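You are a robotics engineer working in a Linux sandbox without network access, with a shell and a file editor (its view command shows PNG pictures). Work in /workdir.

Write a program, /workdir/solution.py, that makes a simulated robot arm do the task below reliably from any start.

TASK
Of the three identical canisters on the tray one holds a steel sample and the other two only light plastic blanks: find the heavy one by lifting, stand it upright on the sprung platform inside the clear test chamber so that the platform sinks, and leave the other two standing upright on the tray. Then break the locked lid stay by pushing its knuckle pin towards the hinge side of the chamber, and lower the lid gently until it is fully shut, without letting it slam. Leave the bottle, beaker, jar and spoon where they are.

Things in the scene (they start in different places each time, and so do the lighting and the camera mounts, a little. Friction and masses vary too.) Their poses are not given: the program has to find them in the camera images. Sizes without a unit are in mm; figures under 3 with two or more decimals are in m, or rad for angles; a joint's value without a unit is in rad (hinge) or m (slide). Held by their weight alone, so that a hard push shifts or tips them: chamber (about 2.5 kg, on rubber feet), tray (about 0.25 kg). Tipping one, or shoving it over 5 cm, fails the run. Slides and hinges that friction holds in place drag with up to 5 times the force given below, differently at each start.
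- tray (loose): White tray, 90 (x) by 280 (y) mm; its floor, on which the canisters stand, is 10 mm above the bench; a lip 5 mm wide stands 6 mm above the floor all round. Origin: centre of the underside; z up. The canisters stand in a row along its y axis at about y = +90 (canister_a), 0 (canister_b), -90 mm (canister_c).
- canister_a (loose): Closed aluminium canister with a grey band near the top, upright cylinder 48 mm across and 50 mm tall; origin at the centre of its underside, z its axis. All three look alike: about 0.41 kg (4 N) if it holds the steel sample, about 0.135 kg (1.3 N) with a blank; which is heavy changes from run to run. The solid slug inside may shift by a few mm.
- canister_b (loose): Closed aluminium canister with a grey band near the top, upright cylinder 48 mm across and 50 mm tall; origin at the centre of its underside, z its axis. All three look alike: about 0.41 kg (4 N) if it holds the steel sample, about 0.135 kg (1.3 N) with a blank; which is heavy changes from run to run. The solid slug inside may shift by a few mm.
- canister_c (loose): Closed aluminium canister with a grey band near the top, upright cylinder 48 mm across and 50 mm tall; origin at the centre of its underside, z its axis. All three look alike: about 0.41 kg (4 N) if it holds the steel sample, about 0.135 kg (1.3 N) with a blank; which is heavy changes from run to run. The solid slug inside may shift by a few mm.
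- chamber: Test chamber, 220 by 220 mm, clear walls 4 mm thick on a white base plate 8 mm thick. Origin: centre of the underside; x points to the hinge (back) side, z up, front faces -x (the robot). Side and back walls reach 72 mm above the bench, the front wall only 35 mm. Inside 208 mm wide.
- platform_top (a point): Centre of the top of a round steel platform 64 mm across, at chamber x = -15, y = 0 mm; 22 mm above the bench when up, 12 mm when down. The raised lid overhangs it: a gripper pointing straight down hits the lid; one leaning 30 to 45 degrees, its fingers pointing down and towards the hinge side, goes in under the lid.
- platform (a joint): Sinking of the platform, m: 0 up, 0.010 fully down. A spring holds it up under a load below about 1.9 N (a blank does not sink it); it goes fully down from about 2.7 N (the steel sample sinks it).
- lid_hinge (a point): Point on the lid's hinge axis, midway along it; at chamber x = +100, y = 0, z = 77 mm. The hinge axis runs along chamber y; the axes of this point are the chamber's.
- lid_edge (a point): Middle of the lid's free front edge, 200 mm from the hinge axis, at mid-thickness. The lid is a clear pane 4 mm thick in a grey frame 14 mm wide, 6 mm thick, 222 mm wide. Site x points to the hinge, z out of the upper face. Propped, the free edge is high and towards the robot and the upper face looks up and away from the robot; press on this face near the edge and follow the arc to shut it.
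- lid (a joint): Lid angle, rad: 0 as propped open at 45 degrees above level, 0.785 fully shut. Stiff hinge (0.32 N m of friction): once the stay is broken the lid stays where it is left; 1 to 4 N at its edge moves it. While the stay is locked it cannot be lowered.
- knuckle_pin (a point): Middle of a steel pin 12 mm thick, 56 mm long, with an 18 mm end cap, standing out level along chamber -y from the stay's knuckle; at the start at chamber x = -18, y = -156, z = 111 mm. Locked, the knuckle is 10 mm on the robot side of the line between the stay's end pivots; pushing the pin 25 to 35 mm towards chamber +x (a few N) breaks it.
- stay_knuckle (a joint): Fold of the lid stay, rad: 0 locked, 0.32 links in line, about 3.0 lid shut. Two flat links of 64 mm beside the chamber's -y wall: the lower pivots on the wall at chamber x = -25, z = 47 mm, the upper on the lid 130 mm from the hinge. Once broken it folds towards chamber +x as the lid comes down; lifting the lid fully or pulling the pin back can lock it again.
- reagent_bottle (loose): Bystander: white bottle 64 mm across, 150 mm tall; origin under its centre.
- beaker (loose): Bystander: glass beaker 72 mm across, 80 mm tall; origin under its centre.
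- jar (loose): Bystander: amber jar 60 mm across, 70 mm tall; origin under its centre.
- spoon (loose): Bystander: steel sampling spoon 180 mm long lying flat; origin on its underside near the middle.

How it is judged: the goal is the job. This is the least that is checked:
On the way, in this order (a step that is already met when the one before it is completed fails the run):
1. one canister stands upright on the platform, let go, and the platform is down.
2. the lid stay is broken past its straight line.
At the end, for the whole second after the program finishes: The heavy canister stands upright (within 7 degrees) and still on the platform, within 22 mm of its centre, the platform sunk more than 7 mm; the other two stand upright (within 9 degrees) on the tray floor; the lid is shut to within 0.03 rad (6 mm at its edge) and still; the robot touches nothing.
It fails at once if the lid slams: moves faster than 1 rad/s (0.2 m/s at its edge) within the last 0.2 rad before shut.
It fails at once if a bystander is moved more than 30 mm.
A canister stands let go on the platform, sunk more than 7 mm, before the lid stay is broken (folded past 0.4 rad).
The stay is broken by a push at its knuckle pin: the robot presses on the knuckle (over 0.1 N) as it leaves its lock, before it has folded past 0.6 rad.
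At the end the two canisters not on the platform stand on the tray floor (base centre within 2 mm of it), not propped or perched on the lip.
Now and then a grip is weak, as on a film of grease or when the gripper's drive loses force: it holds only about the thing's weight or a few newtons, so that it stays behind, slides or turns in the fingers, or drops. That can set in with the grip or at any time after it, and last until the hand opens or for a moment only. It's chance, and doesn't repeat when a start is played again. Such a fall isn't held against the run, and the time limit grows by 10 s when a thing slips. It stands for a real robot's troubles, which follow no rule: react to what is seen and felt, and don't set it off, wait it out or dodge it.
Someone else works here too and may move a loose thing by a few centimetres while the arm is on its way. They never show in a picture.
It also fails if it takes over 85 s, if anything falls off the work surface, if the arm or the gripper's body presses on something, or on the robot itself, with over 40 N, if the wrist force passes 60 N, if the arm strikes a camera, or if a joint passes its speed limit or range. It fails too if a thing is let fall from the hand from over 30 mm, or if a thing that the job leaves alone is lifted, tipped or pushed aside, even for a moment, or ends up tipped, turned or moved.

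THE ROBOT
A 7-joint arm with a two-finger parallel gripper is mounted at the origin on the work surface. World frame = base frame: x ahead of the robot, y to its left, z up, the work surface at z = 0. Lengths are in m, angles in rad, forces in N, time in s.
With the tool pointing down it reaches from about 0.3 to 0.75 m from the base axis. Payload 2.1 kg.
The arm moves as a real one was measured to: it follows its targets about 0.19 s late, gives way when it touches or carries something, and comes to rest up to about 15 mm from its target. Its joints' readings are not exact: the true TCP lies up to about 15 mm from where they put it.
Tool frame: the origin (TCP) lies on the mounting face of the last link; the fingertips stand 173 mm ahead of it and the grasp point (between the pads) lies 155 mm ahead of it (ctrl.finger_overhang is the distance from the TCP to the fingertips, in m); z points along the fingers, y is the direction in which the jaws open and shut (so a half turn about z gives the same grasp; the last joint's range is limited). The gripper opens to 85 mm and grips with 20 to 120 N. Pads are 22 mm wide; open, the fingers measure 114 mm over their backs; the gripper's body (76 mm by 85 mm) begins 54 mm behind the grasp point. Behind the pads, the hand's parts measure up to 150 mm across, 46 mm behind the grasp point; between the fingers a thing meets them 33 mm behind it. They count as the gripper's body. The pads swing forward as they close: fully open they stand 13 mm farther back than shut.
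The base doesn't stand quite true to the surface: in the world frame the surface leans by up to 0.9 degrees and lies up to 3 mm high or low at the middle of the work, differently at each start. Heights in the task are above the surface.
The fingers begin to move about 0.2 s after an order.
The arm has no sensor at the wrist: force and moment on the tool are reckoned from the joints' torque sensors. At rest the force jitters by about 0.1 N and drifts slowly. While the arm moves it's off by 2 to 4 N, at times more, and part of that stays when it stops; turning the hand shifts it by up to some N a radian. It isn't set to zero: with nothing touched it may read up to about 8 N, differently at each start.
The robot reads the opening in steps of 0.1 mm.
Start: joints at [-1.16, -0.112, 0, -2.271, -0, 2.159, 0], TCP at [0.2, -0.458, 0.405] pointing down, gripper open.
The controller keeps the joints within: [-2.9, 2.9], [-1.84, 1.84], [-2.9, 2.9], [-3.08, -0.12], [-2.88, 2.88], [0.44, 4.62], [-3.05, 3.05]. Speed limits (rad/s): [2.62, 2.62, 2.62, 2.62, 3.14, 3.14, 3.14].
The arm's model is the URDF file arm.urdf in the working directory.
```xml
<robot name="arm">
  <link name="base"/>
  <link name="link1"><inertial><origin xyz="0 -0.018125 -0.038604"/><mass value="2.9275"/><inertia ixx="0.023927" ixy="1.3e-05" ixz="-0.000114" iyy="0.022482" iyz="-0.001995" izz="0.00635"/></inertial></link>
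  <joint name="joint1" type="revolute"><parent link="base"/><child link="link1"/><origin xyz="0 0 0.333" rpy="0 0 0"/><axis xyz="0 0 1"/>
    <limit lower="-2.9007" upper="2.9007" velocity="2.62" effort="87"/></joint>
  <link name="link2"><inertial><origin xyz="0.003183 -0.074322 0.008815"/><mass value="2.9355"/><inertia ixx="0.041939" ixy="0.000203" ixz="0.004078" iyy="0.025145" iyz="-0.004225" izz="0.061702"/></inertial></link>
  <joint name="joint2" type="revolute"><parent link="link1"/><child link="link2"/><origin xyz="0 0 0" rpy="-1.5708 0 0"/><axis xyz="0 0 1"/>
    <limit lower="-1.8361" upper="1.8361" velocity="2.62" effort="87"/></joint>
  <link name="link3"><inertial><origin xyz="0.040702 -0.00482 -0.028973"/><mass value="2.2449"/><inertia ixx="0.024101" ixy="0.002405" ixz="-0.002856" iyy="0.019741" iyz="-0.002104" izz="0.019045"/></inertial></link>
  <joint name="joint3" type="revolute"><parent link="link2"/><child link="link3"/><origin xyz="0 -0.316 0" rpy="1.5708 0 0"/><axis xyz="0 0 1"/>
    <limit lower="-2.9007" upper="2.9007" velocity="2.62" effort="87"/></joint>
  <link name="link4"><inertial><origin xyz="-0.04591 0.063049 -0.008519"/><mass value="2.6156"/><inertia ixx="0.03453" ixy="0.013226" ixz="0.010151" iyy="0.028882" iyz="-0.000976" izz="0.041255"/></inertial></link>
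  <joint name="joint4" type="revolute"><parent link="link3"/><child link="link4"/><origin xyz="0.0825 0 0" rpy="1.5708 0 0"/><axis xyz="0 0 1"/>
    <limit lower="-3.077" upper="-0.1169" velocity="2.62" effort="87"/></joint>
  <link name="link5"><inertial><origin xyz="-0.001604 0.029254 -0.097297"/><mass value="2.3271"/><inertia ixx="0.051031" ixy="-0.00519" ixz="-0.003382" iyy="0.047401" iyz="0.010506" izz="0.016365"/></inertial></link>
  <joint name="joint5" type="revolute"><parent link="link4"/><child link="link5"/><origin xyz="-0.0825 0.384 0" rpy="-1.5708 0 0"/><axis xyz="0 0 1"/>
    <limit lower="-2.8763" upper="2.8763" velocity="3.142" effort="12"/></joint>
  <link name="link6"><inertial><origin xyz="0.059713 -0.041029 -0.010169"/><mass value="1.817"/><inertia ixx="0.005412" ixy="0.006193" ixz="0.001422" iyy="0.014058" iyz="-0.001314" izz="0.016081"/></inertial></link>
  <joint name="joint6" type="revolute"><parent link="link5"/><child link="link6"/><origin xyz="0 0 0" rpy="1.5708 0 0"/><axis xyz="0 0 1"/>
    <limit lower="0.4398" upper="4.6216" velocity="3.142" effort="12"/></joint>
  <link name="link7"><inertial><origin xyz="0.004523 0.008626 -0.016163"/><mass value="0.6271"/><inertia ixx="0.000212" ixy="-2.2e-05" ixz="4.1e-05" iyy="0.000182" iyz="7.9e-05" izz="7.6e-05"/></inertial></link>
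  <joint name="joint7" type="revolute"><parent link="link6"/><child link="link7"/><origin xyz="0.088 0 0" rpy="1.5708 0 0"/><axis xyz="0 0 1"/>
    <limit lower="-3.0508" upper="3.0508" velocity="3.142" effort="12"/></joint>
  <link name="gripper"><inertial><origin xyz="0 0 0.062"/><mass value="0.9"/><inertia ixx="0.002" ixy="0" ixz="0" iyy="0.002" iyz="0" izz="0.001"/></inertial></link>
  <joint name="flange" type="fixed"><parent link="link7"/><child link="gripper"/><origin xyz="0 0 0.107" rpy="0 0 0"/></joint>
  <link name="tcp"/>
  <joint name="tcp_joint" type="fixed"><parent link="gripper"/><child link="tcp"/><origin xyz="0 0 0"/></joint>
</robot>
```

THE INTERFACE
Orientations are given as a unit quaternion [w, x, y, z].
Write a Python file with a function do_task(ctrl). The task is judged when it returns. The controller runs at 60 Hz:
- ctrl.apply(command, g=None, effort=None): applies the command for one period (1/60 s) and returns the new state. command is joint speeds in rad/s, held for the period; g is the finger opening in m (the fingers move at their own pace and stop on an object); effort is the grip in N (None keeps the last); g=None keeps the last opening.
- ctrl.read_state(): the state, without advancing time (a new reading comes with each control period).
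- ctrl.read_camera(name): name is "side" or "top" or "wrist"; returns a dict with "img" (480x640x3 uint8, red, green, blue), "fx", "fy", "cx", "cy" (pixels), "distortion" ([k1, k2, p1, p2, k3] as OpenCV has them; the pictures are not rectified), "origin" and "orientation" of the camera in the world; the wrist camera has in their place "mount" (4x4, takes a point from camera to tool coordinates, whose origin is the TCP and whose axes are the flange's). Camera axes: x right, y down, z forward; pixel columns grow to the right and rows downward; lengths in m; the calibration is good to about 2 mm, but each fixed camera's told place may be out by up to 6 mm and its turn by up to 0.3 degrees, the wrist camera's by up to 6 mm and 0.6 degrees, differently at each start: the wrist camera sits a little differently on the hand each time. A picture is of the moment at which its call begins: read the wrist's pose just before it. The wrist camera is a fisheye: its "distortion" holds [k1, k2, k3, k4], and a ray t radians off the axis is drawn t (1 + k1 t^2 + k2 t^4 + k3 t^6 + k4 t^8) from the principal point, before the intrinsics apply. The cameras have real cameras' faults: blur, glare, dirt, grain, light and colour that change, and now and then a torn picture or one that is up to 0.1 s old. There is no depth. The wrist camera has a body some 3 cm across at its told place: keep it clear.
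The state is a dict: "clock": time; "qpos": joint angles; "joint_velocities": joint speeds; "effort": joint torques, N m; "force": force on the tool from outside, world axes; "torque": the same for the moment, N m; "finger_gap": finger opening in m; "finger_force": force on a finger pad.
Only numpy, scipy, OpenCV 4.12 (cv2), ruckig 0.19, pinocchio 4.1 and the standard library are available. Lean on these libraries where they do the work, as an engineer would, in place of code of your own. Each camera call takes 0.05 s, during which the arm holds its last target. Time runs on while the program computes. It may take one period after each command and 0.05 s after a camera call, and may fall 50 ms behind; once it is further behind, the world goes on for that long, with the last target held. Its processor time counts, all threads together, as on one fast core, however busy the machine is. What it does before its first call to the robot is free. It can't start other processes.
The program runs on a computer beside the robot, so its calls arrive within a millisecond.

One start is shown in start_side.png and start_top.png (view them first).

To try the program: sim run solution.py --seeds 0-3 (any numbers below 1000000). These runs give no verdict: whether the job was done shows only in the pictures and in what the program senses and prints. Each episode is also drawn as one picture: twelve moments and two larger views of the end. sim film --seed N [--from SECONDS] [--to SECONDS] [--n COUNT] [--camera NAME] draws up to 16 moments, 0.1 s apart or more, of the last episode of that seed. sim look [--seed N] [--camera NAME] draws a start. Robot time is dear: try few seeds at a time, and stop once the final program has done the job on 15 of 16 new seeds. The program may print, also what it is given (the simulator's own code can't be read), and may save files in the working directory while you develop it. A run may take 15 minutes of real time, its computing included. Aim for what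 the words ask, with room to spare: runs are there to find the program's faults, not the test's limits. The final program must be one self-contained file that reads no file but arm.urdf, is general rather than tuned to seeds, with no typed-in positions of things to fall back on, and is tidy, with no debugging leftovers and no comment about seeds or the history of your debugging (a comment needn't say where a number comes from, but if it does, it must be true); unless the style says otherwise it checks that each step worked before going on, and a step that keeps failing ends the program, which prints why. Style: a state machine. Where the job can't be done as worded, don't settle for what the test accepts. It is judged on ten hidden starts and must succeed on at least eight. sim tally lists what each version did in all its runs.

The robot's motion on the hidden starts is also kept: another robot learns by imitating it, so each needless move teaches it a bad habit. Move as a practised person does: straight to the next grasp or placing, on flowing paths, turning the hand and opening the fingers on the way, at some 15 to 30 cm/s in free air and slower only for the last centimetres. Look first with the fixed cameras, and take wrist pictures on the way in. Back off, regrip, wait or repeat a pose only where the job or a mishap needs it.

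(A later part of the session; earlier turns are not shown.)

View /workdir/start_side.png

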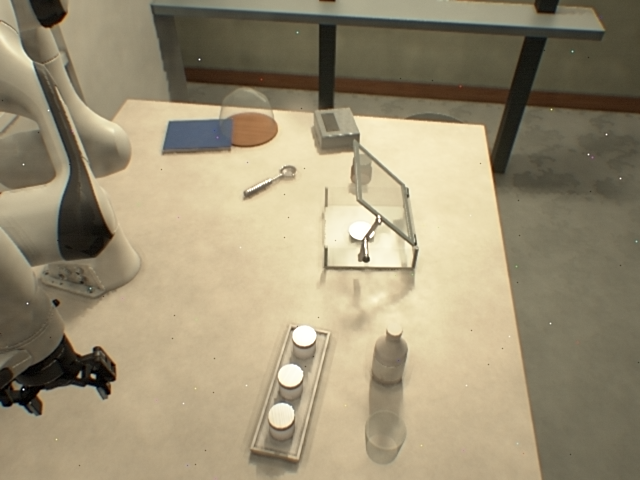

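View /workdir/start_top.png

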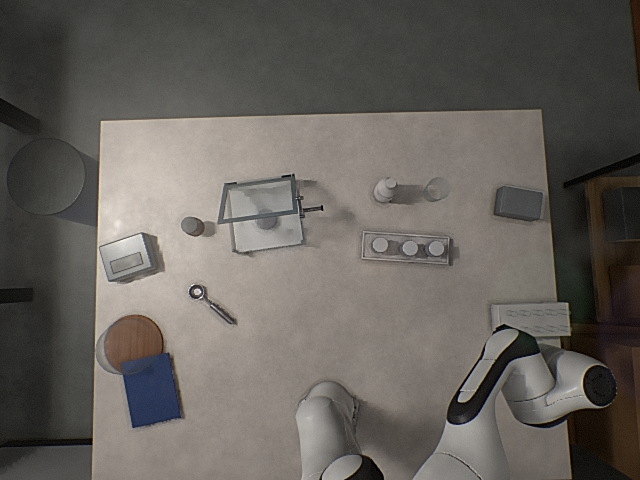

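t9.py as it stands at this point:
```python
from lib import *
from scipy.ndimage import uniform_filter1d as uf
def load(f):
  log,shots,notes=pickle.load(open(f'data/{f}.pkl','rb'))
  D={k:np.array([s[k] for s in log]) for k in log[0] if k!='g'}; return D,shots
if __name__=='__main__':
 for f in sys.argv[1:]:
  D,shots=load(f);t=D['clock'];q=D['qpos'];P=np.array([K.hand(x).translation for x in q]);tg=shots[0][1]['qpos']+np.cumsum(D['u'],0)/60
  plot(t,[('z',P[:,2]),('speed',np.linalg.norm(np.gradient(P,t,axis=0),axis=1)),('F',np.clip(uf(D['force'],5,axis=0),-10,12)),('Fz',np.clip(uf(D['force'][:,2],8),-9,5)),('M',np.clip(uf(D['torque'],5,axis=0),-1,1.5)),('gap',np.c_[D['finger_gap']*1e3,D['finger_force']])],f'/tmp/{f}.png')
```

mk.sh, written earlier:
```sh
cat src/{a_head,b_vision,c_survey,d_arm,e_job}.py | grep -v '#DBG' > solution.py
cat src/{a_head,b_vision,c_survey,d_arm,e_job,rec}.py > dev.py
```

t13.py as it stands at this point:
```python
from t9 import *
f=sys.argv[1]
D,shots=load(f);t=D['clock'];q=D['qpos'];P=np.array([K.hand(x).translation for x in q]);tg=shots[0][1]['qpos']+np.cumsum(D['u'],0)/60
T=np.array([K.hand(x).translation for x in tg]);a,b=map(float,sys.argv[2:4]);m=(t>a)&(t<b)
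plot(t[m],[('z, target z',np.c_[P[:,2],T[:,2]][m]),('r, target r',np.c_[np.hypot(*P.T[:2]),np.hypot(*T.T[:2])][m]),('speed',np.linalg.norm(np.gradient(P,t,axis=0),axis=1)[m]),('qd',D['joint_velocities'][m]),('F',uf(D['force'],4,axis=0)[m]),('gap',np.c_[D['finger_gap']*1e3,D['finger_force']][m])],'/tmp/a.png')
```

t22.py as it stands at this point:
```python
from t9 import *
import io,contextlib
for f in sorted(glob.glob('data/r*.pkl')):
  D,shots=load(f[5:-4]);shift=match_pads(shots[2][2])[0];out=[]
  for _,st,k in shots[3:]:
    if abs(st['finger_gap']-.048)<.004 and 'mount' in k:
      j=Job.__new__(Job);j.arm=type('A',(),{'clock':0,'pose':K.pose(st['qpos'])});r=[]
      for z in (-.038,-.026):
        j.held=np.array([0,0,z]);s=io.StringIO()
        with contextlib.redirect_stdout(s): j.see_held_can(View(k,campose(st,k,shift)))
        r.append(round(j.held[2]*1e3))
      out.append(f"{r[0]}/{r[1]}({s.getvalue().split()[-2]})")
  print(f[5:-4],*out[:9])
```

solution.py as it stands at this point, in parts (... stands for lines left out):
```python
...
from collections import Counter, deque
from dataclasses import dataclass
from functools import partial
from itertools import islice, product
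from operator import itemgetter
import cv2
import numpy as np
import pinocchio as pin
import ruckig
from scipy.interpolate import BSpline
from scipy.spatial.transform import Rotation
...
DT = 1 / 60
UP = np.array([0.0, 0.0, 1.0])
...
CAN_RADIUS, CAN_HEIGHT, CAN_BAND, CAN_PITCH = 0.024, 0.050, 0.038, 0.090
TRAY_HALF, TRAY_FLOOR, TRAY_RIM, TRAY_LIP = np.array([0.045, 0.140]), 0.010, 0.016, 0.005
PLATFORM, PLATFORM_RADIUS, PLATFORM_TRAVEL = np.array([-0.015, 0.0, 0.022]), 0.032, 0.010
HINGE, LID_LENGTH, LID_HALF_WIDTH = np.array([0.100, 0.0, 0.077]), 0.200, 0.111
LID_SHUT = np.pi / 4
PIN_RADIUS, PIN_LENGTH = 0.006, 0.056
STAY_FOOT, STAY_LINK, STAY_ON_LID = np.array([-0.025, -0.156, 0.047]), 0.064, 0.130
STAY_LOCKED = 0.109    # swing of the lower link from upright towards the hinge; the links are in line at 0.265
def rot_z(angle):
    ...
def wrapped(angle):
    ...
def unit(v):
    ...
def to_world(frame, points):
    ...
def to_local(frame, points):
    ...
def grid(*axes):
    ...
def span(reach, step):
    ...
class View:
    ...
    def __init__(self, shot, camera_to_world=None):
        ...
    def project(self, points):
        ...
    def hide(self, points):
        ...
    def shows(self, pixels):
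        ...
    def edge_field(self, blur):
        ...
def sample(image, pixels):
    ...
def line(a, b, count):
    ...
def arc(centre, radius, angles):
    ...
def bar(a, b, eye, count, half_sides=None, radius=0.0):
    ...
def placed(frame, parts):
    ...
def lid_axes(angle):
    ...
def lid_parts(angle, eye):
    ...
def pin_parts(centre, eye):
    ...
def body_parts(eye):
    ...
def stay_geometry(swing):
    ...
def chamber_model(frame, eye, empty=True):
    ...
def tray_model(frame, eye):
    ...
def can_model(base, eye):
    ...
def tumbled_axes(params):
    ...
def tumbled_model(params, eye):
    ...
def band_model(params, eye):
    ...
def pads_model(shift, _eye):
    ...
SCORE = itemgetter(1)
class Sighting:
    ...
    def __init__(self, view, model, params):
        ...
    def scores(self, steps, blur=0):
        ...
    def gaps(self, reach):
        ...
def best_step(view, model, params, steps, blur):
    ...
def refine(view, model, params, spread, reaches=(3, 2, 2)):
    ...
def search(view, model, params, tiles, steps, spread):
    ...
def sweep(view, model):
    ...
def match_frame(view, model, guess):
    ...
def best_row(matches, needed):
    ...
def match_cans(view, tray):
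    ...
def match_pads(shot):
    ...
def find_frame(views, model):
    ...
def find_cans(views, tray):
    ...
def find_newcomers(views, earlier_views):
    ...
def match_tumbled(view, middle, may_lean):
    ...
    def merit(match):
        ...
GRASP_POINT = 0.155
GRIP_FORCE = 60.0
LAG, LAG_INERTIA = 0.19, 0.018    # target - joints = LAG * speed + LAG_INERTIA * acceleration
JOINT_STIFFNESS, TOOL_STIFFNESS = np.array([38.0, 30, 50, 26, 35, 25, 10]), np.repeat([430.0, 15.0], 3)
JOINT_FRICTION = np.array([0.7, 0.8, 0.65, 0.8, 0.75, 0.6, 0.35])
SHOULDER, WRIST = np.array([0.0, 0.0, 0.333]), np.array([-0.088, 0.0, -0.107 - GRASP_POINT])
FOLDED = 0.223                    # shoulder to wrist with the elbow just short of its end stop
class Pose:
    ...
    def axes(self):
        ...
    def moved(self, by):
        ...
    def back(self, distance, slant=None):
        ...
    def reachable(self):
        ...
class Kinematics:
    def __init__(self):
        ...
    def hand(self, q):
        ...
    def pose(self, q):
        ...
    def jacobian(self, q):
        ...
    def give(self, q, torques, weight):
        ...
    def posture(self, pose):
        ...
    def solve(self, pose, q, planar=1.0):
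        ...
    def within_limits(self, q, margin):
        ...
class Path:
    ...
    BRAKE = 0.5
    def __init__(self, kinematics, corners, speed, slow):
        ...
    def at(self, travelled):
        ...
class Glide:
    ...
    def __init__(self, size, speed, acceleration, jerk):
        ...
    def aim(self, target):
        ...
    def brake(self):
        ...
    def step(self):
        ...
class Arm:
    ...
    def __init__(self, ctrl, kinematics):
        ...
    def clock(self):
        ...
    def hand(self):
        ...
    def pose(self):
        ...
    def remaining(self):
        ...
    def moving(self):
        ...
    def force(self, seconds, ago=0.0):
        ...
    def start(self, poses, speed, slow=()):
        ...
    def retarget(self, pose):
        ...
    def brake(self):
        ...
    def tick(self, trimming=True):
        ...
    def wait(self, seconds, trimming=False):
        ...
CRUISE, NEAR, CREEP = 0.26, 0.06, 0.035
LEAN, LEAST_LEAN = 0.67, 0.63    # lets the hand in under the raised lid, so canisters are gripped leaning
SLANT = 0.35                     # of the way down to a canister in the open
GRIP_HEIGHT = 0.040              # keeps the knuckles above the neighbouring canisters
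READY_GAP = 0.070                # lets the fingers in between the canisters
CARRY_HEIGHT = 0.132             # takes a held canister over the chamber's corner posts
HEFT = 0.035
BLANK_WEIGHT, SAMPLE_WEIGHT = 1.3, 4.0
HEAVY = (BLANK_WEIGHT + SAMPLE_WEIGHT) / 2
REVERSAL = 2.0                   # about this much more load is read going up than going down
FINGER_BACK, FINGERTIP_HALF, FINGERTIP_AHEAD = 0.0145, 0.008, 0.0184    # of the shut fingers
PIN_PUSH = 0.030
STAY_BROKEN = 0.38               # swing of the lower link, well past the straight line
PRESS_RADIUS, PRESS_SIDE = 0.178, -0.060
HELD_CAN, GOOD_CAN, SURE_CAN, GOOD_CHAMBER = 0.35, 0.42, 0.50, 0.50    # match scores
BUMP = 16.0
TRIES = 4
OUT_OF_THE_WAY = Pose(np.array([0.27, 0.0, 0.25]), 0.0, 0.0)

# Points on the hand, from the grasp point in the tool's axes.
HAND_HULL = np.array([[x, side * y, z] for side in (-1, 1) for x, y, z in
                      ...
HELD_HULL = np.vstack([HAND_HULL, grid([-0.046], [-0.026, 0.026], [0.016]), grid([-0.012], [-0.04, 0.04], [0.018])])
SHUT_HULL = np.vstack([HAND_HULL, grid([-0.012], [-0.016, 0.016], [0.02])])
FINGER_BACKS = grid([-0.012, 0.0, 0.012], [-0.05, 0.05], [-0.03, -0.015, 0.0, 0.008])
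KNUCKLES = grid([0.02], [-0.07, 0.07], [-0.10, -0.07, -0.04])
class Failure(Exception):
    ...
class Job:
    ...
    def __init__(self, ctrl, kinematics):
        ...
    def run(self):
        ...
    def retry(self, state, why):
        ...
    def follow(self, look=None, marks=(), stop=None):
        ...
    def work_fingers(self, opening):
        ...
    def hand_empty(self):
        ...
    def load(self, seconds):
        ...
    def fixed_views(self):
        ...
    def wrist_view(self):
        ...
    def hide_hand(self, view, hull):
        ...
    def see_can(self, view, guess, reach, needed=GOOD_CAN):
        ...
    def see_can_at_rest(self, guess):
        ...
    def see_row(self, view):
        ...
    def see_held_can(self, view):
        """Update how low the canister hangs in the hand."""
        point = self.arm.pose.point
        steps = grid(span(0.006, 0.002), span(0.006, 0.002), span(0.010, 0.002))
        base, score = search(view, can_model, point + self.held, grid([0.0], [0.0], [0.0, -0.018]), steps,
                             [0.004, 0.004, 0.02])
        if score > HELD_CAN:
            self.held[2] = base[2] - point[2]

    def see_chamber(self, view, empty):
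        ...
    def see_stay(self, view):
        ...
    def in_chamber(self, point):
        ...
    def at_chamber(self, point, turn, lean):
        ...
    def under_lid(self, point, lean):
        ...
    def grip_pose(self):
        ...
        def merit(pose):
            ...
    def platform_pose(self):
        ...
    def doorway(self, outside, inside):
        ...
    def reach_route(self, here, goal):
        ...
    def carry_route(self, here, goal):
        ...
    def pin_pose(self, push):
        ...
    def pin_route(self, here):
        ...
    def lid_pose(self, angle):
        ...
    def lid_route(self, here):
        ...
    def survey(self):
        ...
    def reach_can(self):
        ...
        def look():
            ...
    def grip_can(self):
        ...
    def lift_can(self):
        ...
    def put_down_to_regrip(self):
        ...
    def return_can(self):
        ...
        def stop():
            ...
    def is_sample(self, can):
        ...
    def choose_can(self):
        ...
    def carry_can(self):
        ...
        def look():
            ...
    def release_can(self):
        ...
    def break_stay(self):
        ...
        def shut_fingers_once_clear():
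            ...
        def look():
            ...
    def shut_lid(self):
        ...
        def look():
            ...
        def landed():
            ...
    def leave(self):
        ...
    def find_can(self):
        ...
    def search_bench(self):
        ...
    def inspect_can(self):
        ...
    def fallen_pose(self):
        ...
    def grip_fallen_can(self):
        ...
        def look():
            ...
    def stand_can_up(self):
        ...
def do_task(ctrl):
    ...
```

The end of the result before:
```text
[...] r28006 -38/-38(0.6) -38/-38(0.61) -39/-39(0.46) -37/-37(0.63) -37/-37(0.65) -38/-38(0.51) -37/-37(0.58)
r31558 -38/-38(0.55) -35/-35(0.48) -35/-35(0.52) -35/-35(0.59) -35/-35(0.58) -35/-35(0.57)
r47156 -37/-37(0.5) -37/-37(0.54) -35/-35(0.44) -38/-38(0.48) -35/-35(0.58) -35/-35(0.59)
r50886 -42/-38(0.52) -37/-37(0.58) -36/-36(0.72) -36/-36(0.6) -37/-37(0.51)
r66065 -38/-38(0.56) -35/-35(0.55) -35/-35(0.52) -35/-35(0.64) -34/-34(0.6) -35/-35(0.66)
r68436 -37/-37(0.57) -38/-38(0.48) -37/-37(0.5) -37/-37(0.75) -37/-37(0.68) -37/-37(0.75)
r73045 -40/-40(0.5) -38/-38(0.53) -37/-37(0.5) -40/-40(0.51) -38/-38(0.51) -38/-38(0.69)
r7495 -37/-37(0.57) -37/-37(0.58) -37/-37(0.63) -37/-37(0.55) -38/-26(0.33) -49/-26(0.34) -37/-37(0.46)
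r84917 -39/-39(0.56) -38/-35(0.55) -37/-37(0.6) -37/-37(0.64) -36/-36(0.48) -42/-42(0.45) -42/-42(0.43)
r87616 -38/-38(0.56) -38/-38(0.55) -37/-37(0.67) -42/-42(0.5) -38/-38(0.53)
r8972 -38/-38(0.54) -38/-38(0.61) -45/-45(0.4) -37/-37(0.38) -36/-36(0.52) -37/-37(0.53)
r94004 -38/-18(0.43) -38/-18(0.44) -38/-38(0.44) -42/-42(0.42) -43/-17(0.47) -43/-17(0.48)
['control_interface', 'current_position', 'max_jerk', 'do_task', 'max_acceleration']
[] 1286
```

```bash
cd /workdir && sed -i 's/HELD_CAN, GOOD_CAN, SURE_CAN, GOOD_CHAMBER = 0.35, /GOOD_CAN, SURE_CAN, GOOD_CHAMBER = /; s/score > HELD_CAN/score > GOOD_CAN/' src/e_job.py && bash mk.sh && grep -c HELD_CAN solution.py; sim run solution.py --seeds 100-103 > f1.txt 2>&1; cat f1.txt
```

```text
0
seed 100: ran (30.67 s, 0.83 s of it while the program computed)
  peaks (forces smoothed over 0.04 s; joint_speed as a share of its limit): {'wrist_N': 12.21, 'joint_speed': 0.52}
  printed:
      0.0 s  survey
      1.0 s  reach_can
      4.0 s  grip_can
      4.5 s  lift_can
             canister 0 weighs 1.6 N going up
      5.5 s  return_can
             canister 0 weighs 1.3 N both ways
      7.1 s  choose_can
      7.1 s  reach_can
      9.4 s  grip_can
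      9.9 s  lift_can
             canister 1 weighs 1.1 N going up
     10.9 s  return_can
             canister 1 weighs 1.4 N both ways
     12.5 s  choose_can
     12.5 s  reach_can
     14.8 s  grip_can
     15.2 s  lift_can
             canister 2 weighs 4.0 N going up
     16.2 s  carry_can
     19.7 s  release_can
     20.1 s  break_stay
     23.7 s  shut_lid
     28.4 s  leave
    Done.
seed 101: ran (25.26 s, 0.72 s of it while the program computed)
  peaks (forces smoothed over 0.04 s; joint_speed as a share of its limit): {'wrist_N': 13.6, 'joint_speed': 0.54}
  printed:
      0.0 s  survey
      0.9 s  reach_can
      3.8 s  grip_can
      4.3 s  lift_can
             canister 0 weighs 1.4 N going up
      5.3 s  return_can
             canister 0 weighs 1.3 N both ways
      6.8 s  choose_can
      6.8 s  reach_can
      9.1 s  grip_can
      9.6 s  lift_can
             canister 1 weighs 4.0 N going up
     10.6 s  carry_can
     14.3 s  release_can
     14.8 s  break_stay
     18.3 s  shut_lid
     23.0 s  leave
    Done.
seed 102: ran (30.67 s, 0.72 s of it while the program computed)
  peaks (forces smoothed over 0.04 s; joint_speed as a share of its limit): {'wrist_N': 14.81, 'joint_speed': 0.52}; upsets: ['chamber was moved 26 mm at 17.2 s']
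  printed:
      0.0 s  survey
      0.9 s  reach_can
      3.9 s  grip_can
      4.3 s  lift_can
             canister 0 weighs 1.5 N going up
      5.4 s  return_can
             canister 0 weighs 1.5 N both ways
      6.9 s  choose_can
      6.9 s  reach_can
      9.3 s  grip_can
      9.7 s  lift_can
             canister 1 weighs 1.5 N going up
     10.8 s  return_can
             canister 1 weighs 1.5 N both ways
     12.3 s  choose_can
     12.3 s  reach_can
     14.6 s  grip_can
     15.1 s  lift_can
             canister 2 weighs 4.0 N going up
     16.1 s  carry_can
     19.6 s  release_can
     20.0 s  break_stay
     23.6 s  shut_lid
     28.4 s  leave
    Done.
seed 103: ran (20.43 s, 0.73 s of it while the program computed)
  peaks (forces smoothed over 0.04 s; joint_speed as a share of its limit): {'wrist_N': 12.0, 'joint_speed': 0.52}; upsets: ['chamber was moved 18 mm at 6.9 s']
  printed:
      0.0 s  survey
      0.9 s  reach_can
      3.9 s  grip_can
      4.3 s  lift_can
             canister 0 weighs 4.3 N going up
      5.3 s  carry_can
      9.4 s  release_can
      9.8 s  break_stay
     13.5 s  shut_lid
     18.2 s  leave
    Done.
seed 100 drawn, picture: /workdir/pics/film_54_100.png
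seed 101 drawn, picture: /workdir/pics/film_54_101.png
seed 102 drawn, picture: /workdir/pics/film_54_102.png
seed 103 drawn, picture: /workdir/pics/film_54_103.png
4 run
```

```bash
cd /workdir && cat > ends.py <<'E'
import sys,glob,cv2,numpy as np
ims=[]
for s in sys.argv[1:]:
    im=cv2.imread(sorted(glob.glob(f'pics/film_*_{s}.png'),key=lambda f:int(f.split('_')[1]))[-1])
    side=cv2.resize(im[450:675,900:1200],(600,450),interpolation=cv2.INTER_CUBIC)
    row=np.hstack([side,im[675:1125]]);cv2.putText(row,s,(250,30),0,1,(0,0,255),2);ims.append(row)
cv2.imwrite('/tmp/a.png',np.vstack(ims))
E
python3 ends.py 100 101 102 103
```

View /tmp/a.png

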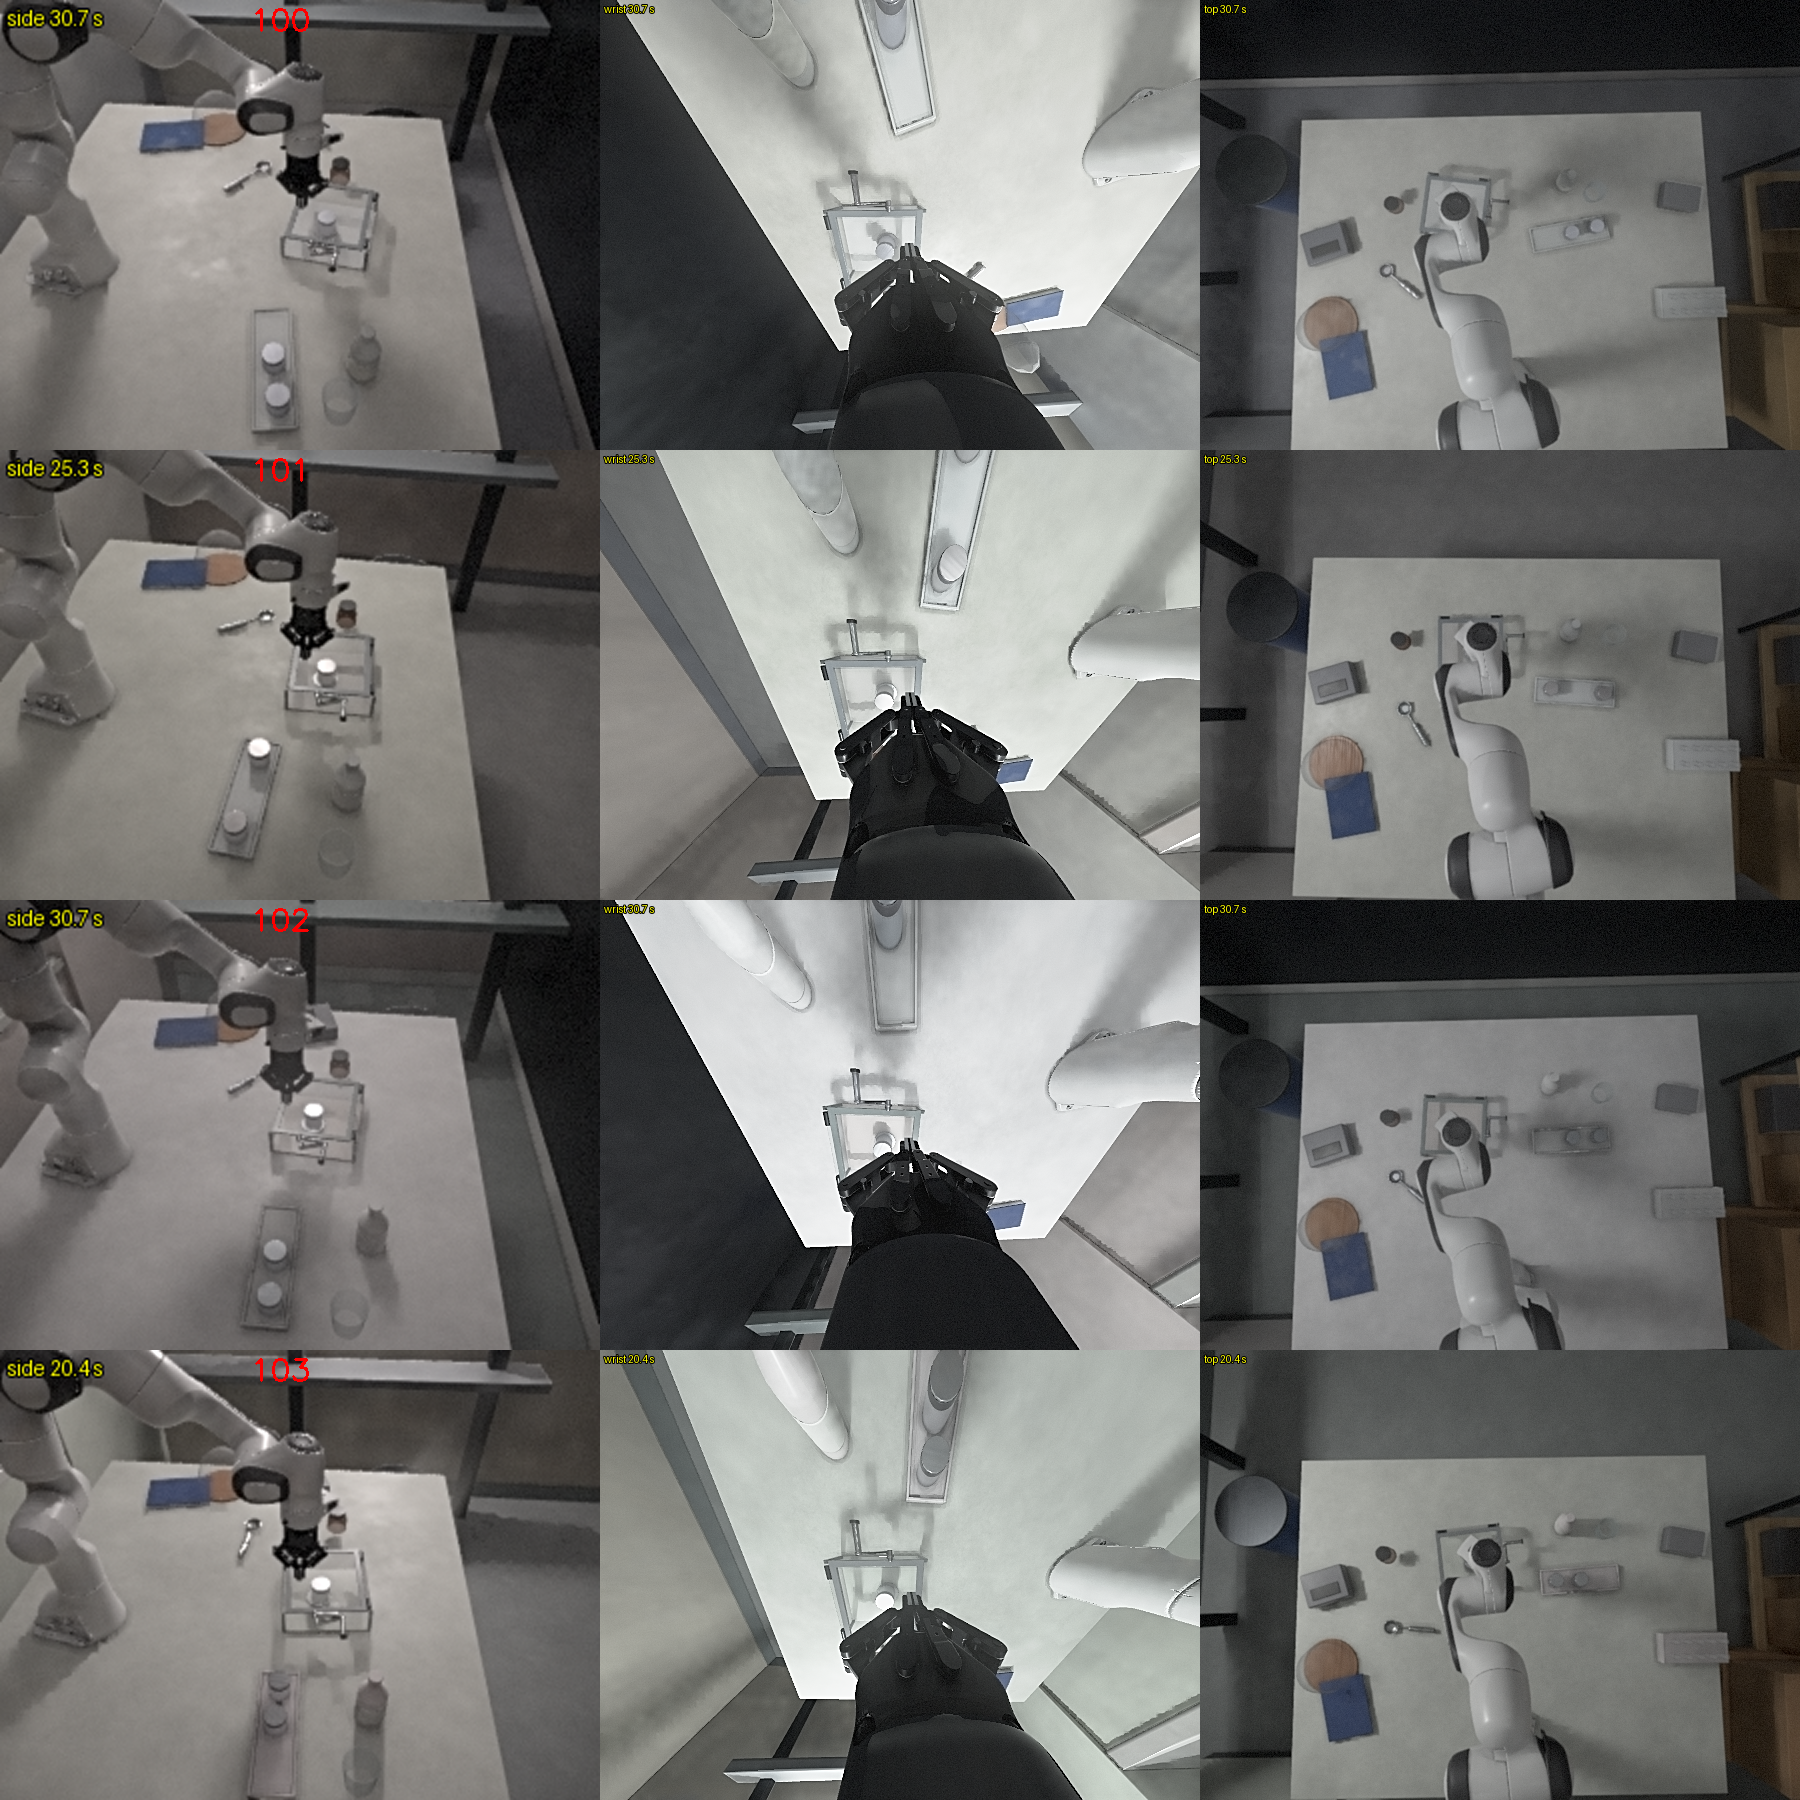

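```bash
cd /workdir && sim run solution.py --seeds 104-107 > f2.txt 2>&1; grep -v -e ' s  [a-z_]*$' -e printed -e drawn f2.txt; python3 ends.py 104 105 106 107
```

View /tmp/a.png

```text
seed 104: ran (25.57 s, 0.9 s of it while the program computed)
  peaks (forces smoothed over 0.04 s; joint_speed as a share of its limit): {'wrist_N': 13.71, 'joint_speed': 0.52}
             canister 0 weighs 1.0 N going up
             canister 0 weighs 1.1 N both ways
             canister 1 weighs 4.0 N going up
    Done.
seed 105: ran (21.04 s, 0.88 s of it while the program computed)
  peaks (forces smoothed over 0.04 s; joint_speed as a share of its limit): {'wrist_N': 5.71, 'joint_speed': 0.52}; upsets: ['chamber was moved 29 mm at 12.5 s']
             canister 0 weighs 1.0 N going up
             canister 0 weighs 1.2 N both ways
             canister 1 weighs 4.1 N going up
    Done.
seed 106: ran (20.65 s, 0.93 s of it while the program computed)
  peaks (forces smoothed over 0.04 s; joint_speed as a share of its limit): {'wrist_N': 13.4, 'joint_speed': 0.54}
             canister 0 weighs 3.9 N going up
    Done.
seed 107: ran (20.65 s, 0.92 s of it while the program computed)
  peaks (forces smoothed over 0.04 s; joint_speed as a share of its limit): {'wrist_N': 12.75, 'joint_speed': 0.53}
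             canister 0 weighs 3.9 N going up
    Done.
4 run
```

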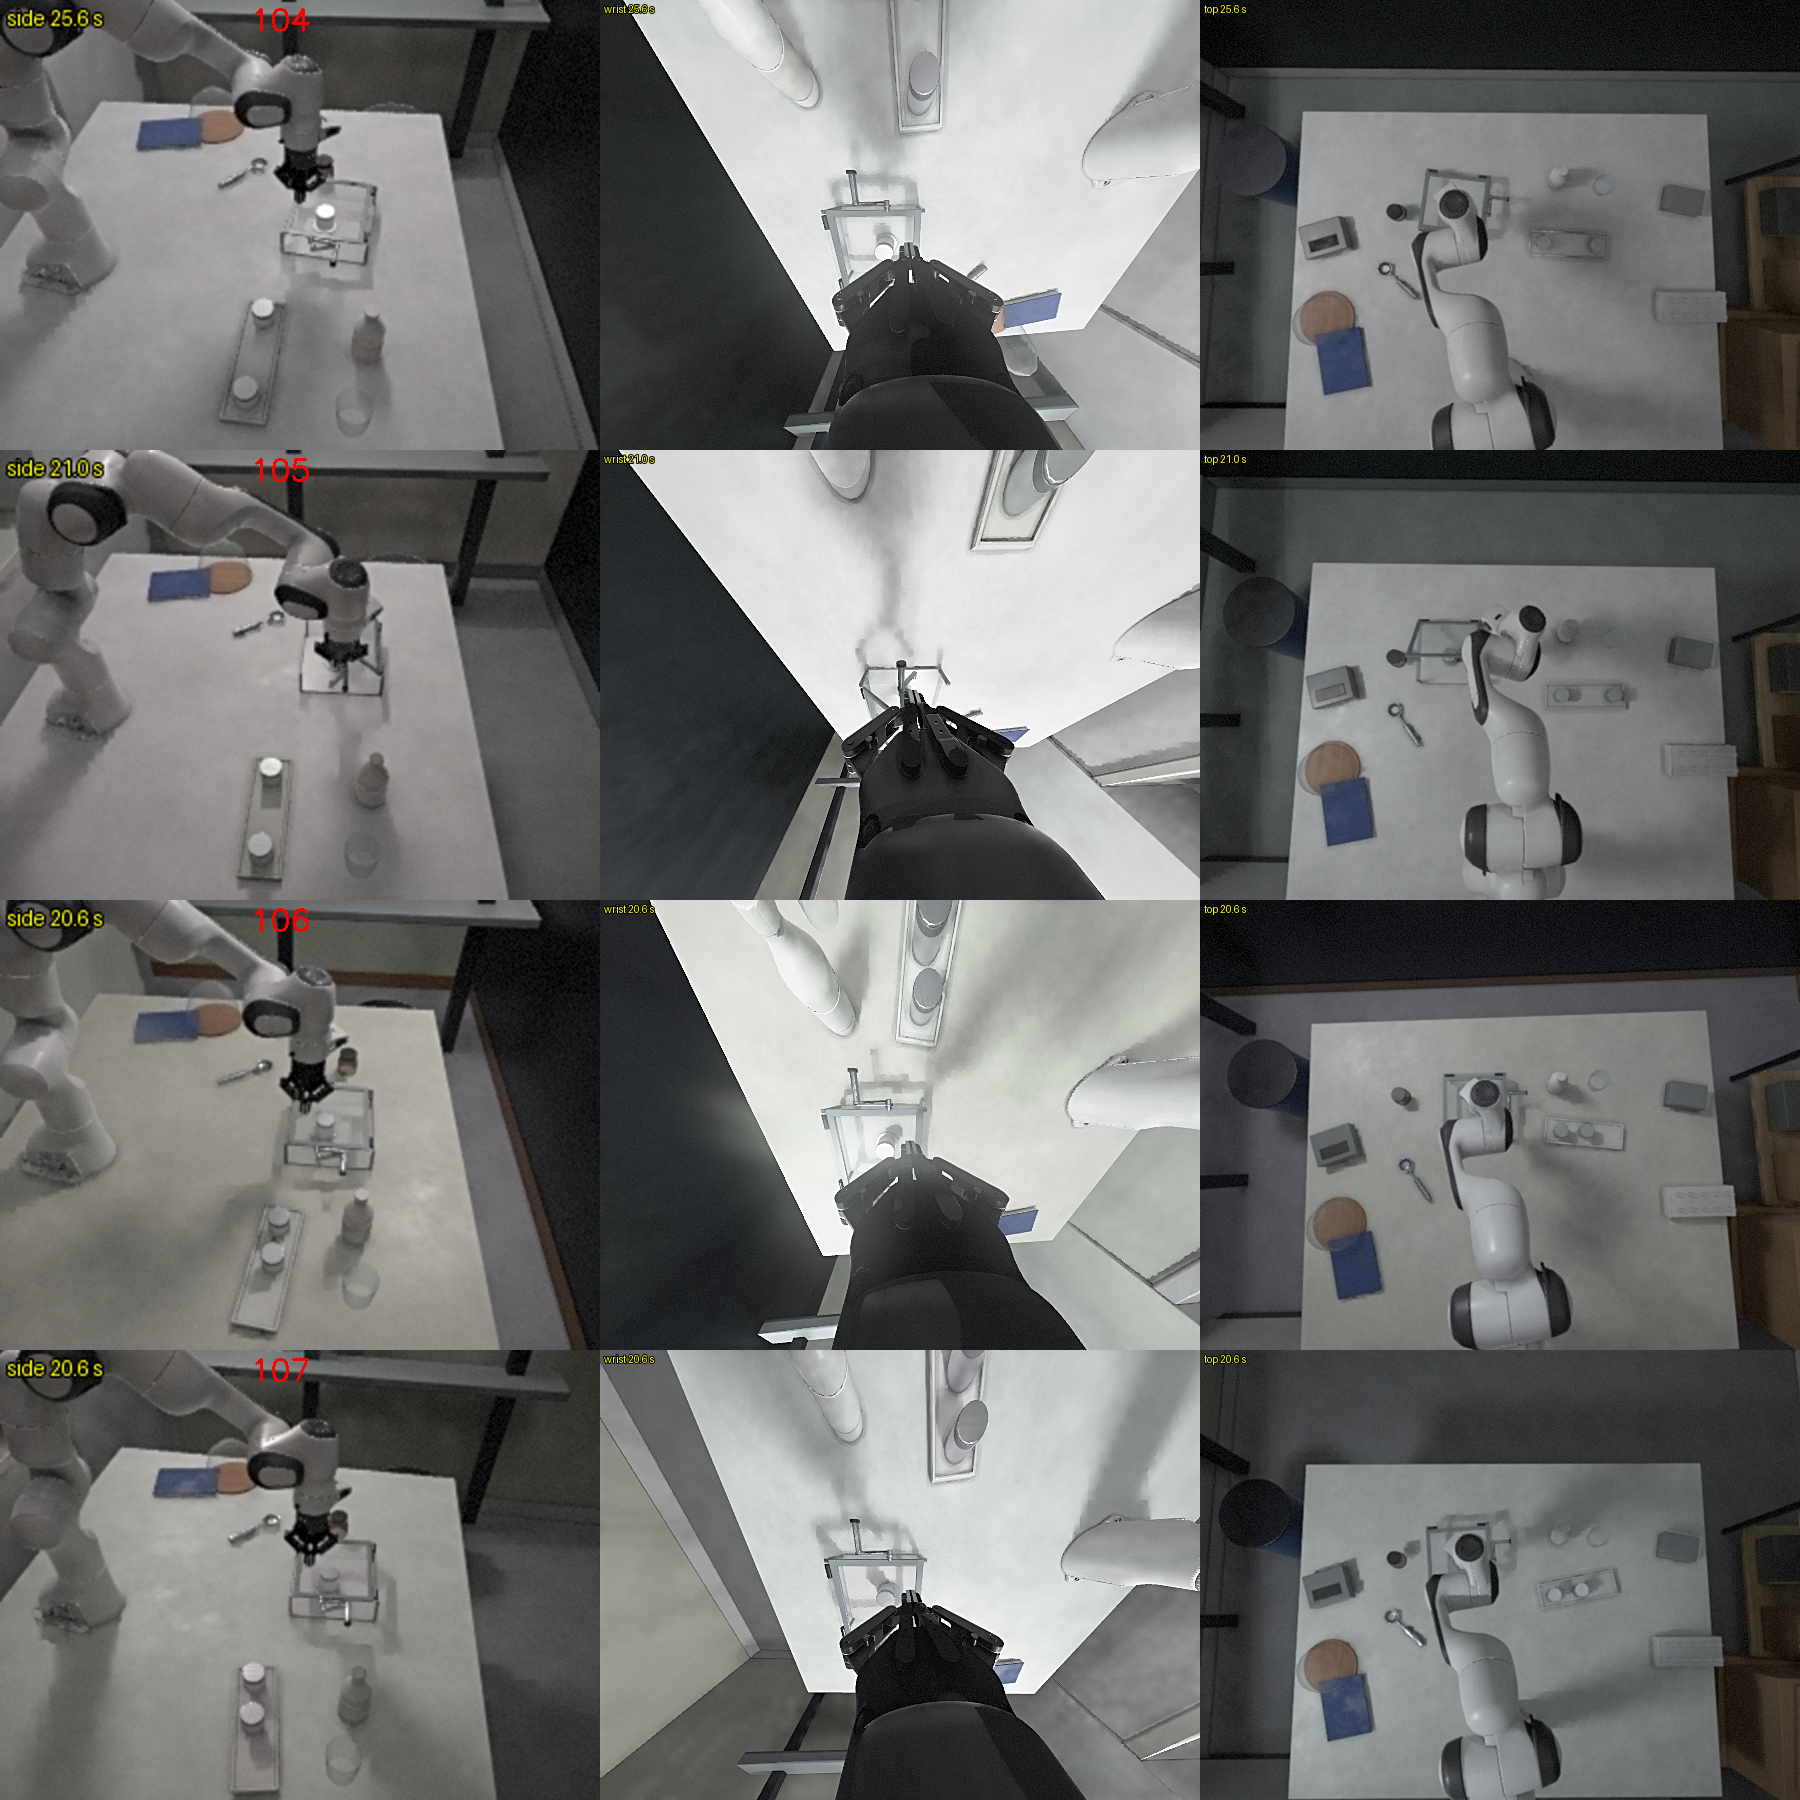

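```bash
cd /workdir && sed -n '/^seed 105: /,/Done/p' f2.txt; cat > t23.py <<'E'
from t9 import *
for f in sorted(glob.glob('data/r*.pkl')):
  D,_=load(f[5:-4]);t=D['clock'];F=D['force'][:,2]
  vz=np.array([(K.jacobian(q)@v)[2] for q,v in zip(D['qpos'][-260:],D['joint_velocities'][-260:])]);F=F[-260:]
  rise=np.array([F[i-4:i].mean()-F[i-60:i-30].mean() for i in range(60,260)]);v=vz[59:259]
  i=np.argmax(rise>5)
  print(f[5:-4],'rise before',rise[max(i-80,0):i-5].max().round(1),'slowest before',v[max(i-80,0):i-8].max().round(3),'v',(v[i-2:i+22:2]*1e3).round().astype(int),'rise',rise[i:i+22:3].round().astype(int))
E
python3 t23.py
```

```text
seed 105: ran (21.04 s, 0.88 s of it while the program computed)
  peaks (forces smoothed over 0.04 s; joint_speed as a share of its limit): {'wrist_N': 5.71, 'joint_speed': 0.52}; upsets: ['chamber was moved 29 mm at 12.5 s']
  printed:
      0.0 s  survey
      1.0 s  reach_can
      3.9 s  grip_can
      4.3 s  lift_can
             canister 0 weighs 1.0 N going up
      5.4 s  return_can
             canister 0 weighs 1.2 N both ways
      6.9 s  choose_can
      6.9 s  reach_can
      9.2 s  grip_can
      9.7 s  lift_can
             canister 1 weighs 4.1 N going up
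     10.7 s  carry_can
     14.7 s  release_can
     15.2 s  break_stay
     18.7 s  shut_lid
     18.8 s  leave
    Done.
r18052 rise before 1.2 slowest before -0.008 v [-40  -9   4   1   0   1   1   2   0   1   1   1] rise [ 6 12  7  7  8  9  9  9]
r28006 rise before 13.4 slowest before 0.179 v [] rise [5 5 4 3 4 4 4 4]
r31558 rise before 2.1 slowest before -0.028 v [-39  12  -4  -1   0  -1   0   0  -2   1   0   0] rise [ 9 10  8  8  9  9  9  9]
r47156 rise before 2.3 slowest before -0.023 v [-34  13  -3   0  -2  -2  -1  -1   0   1   0  -1] rise [8 7 6 6 7 7 8 8]
r50886 rise before 1.0 slowest before -0.03 v [-28 -11   0   2  -6 -14 -25 -35 -45 -55 -62 -68] rise [6 6 5 5 6 6 5 4]
r66065 rise before 2.8 slowest before -0.049 v [ -8   1   4   0 -10 -21 -33 -48 -60 -70 -80 -88] rise [5 7 6 5 6 4 3 4]
r68436 rise before 1.3 slowest before -0.012 v [-38 -11   4   2  -1  -1   1  -2   0   2   0   0] rise [ 6 12  8  8  8  8  9  9]
r73045 rise before 1.1 slowest before -0.025 v [-25  -9  -1  -6 -13 -19 -31 -43 -51 -60 -67 -73] rise [6 4 4 5 4 5 4 4]
r7495 rise before 1.2 slowest before -0.014 v [-37  -5   4   0   0   1   2  -1   0   1   0   0] rise [ 7 13  9  9 10 10 10 10]
r84917 rise before 10.9 slowest before 0.176 v [] rise [7 6 5 4 5 4 4 5]
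r87616 rise before 0.5 slowest before -0.025 v [-34 -12  -1   1  -3 -13 -23 -35 -45 -55 -62 -68] rise [5 6 5 5 5 5 4 4]
r8972 rise before 13.4 slowest before 0.176 v [] rise [7 6 5 4 4 5 4 4]
r94004 rise before 12.0 slowest before 0.177 v [] rise [6 7 5 5 5 3 4 3]
```

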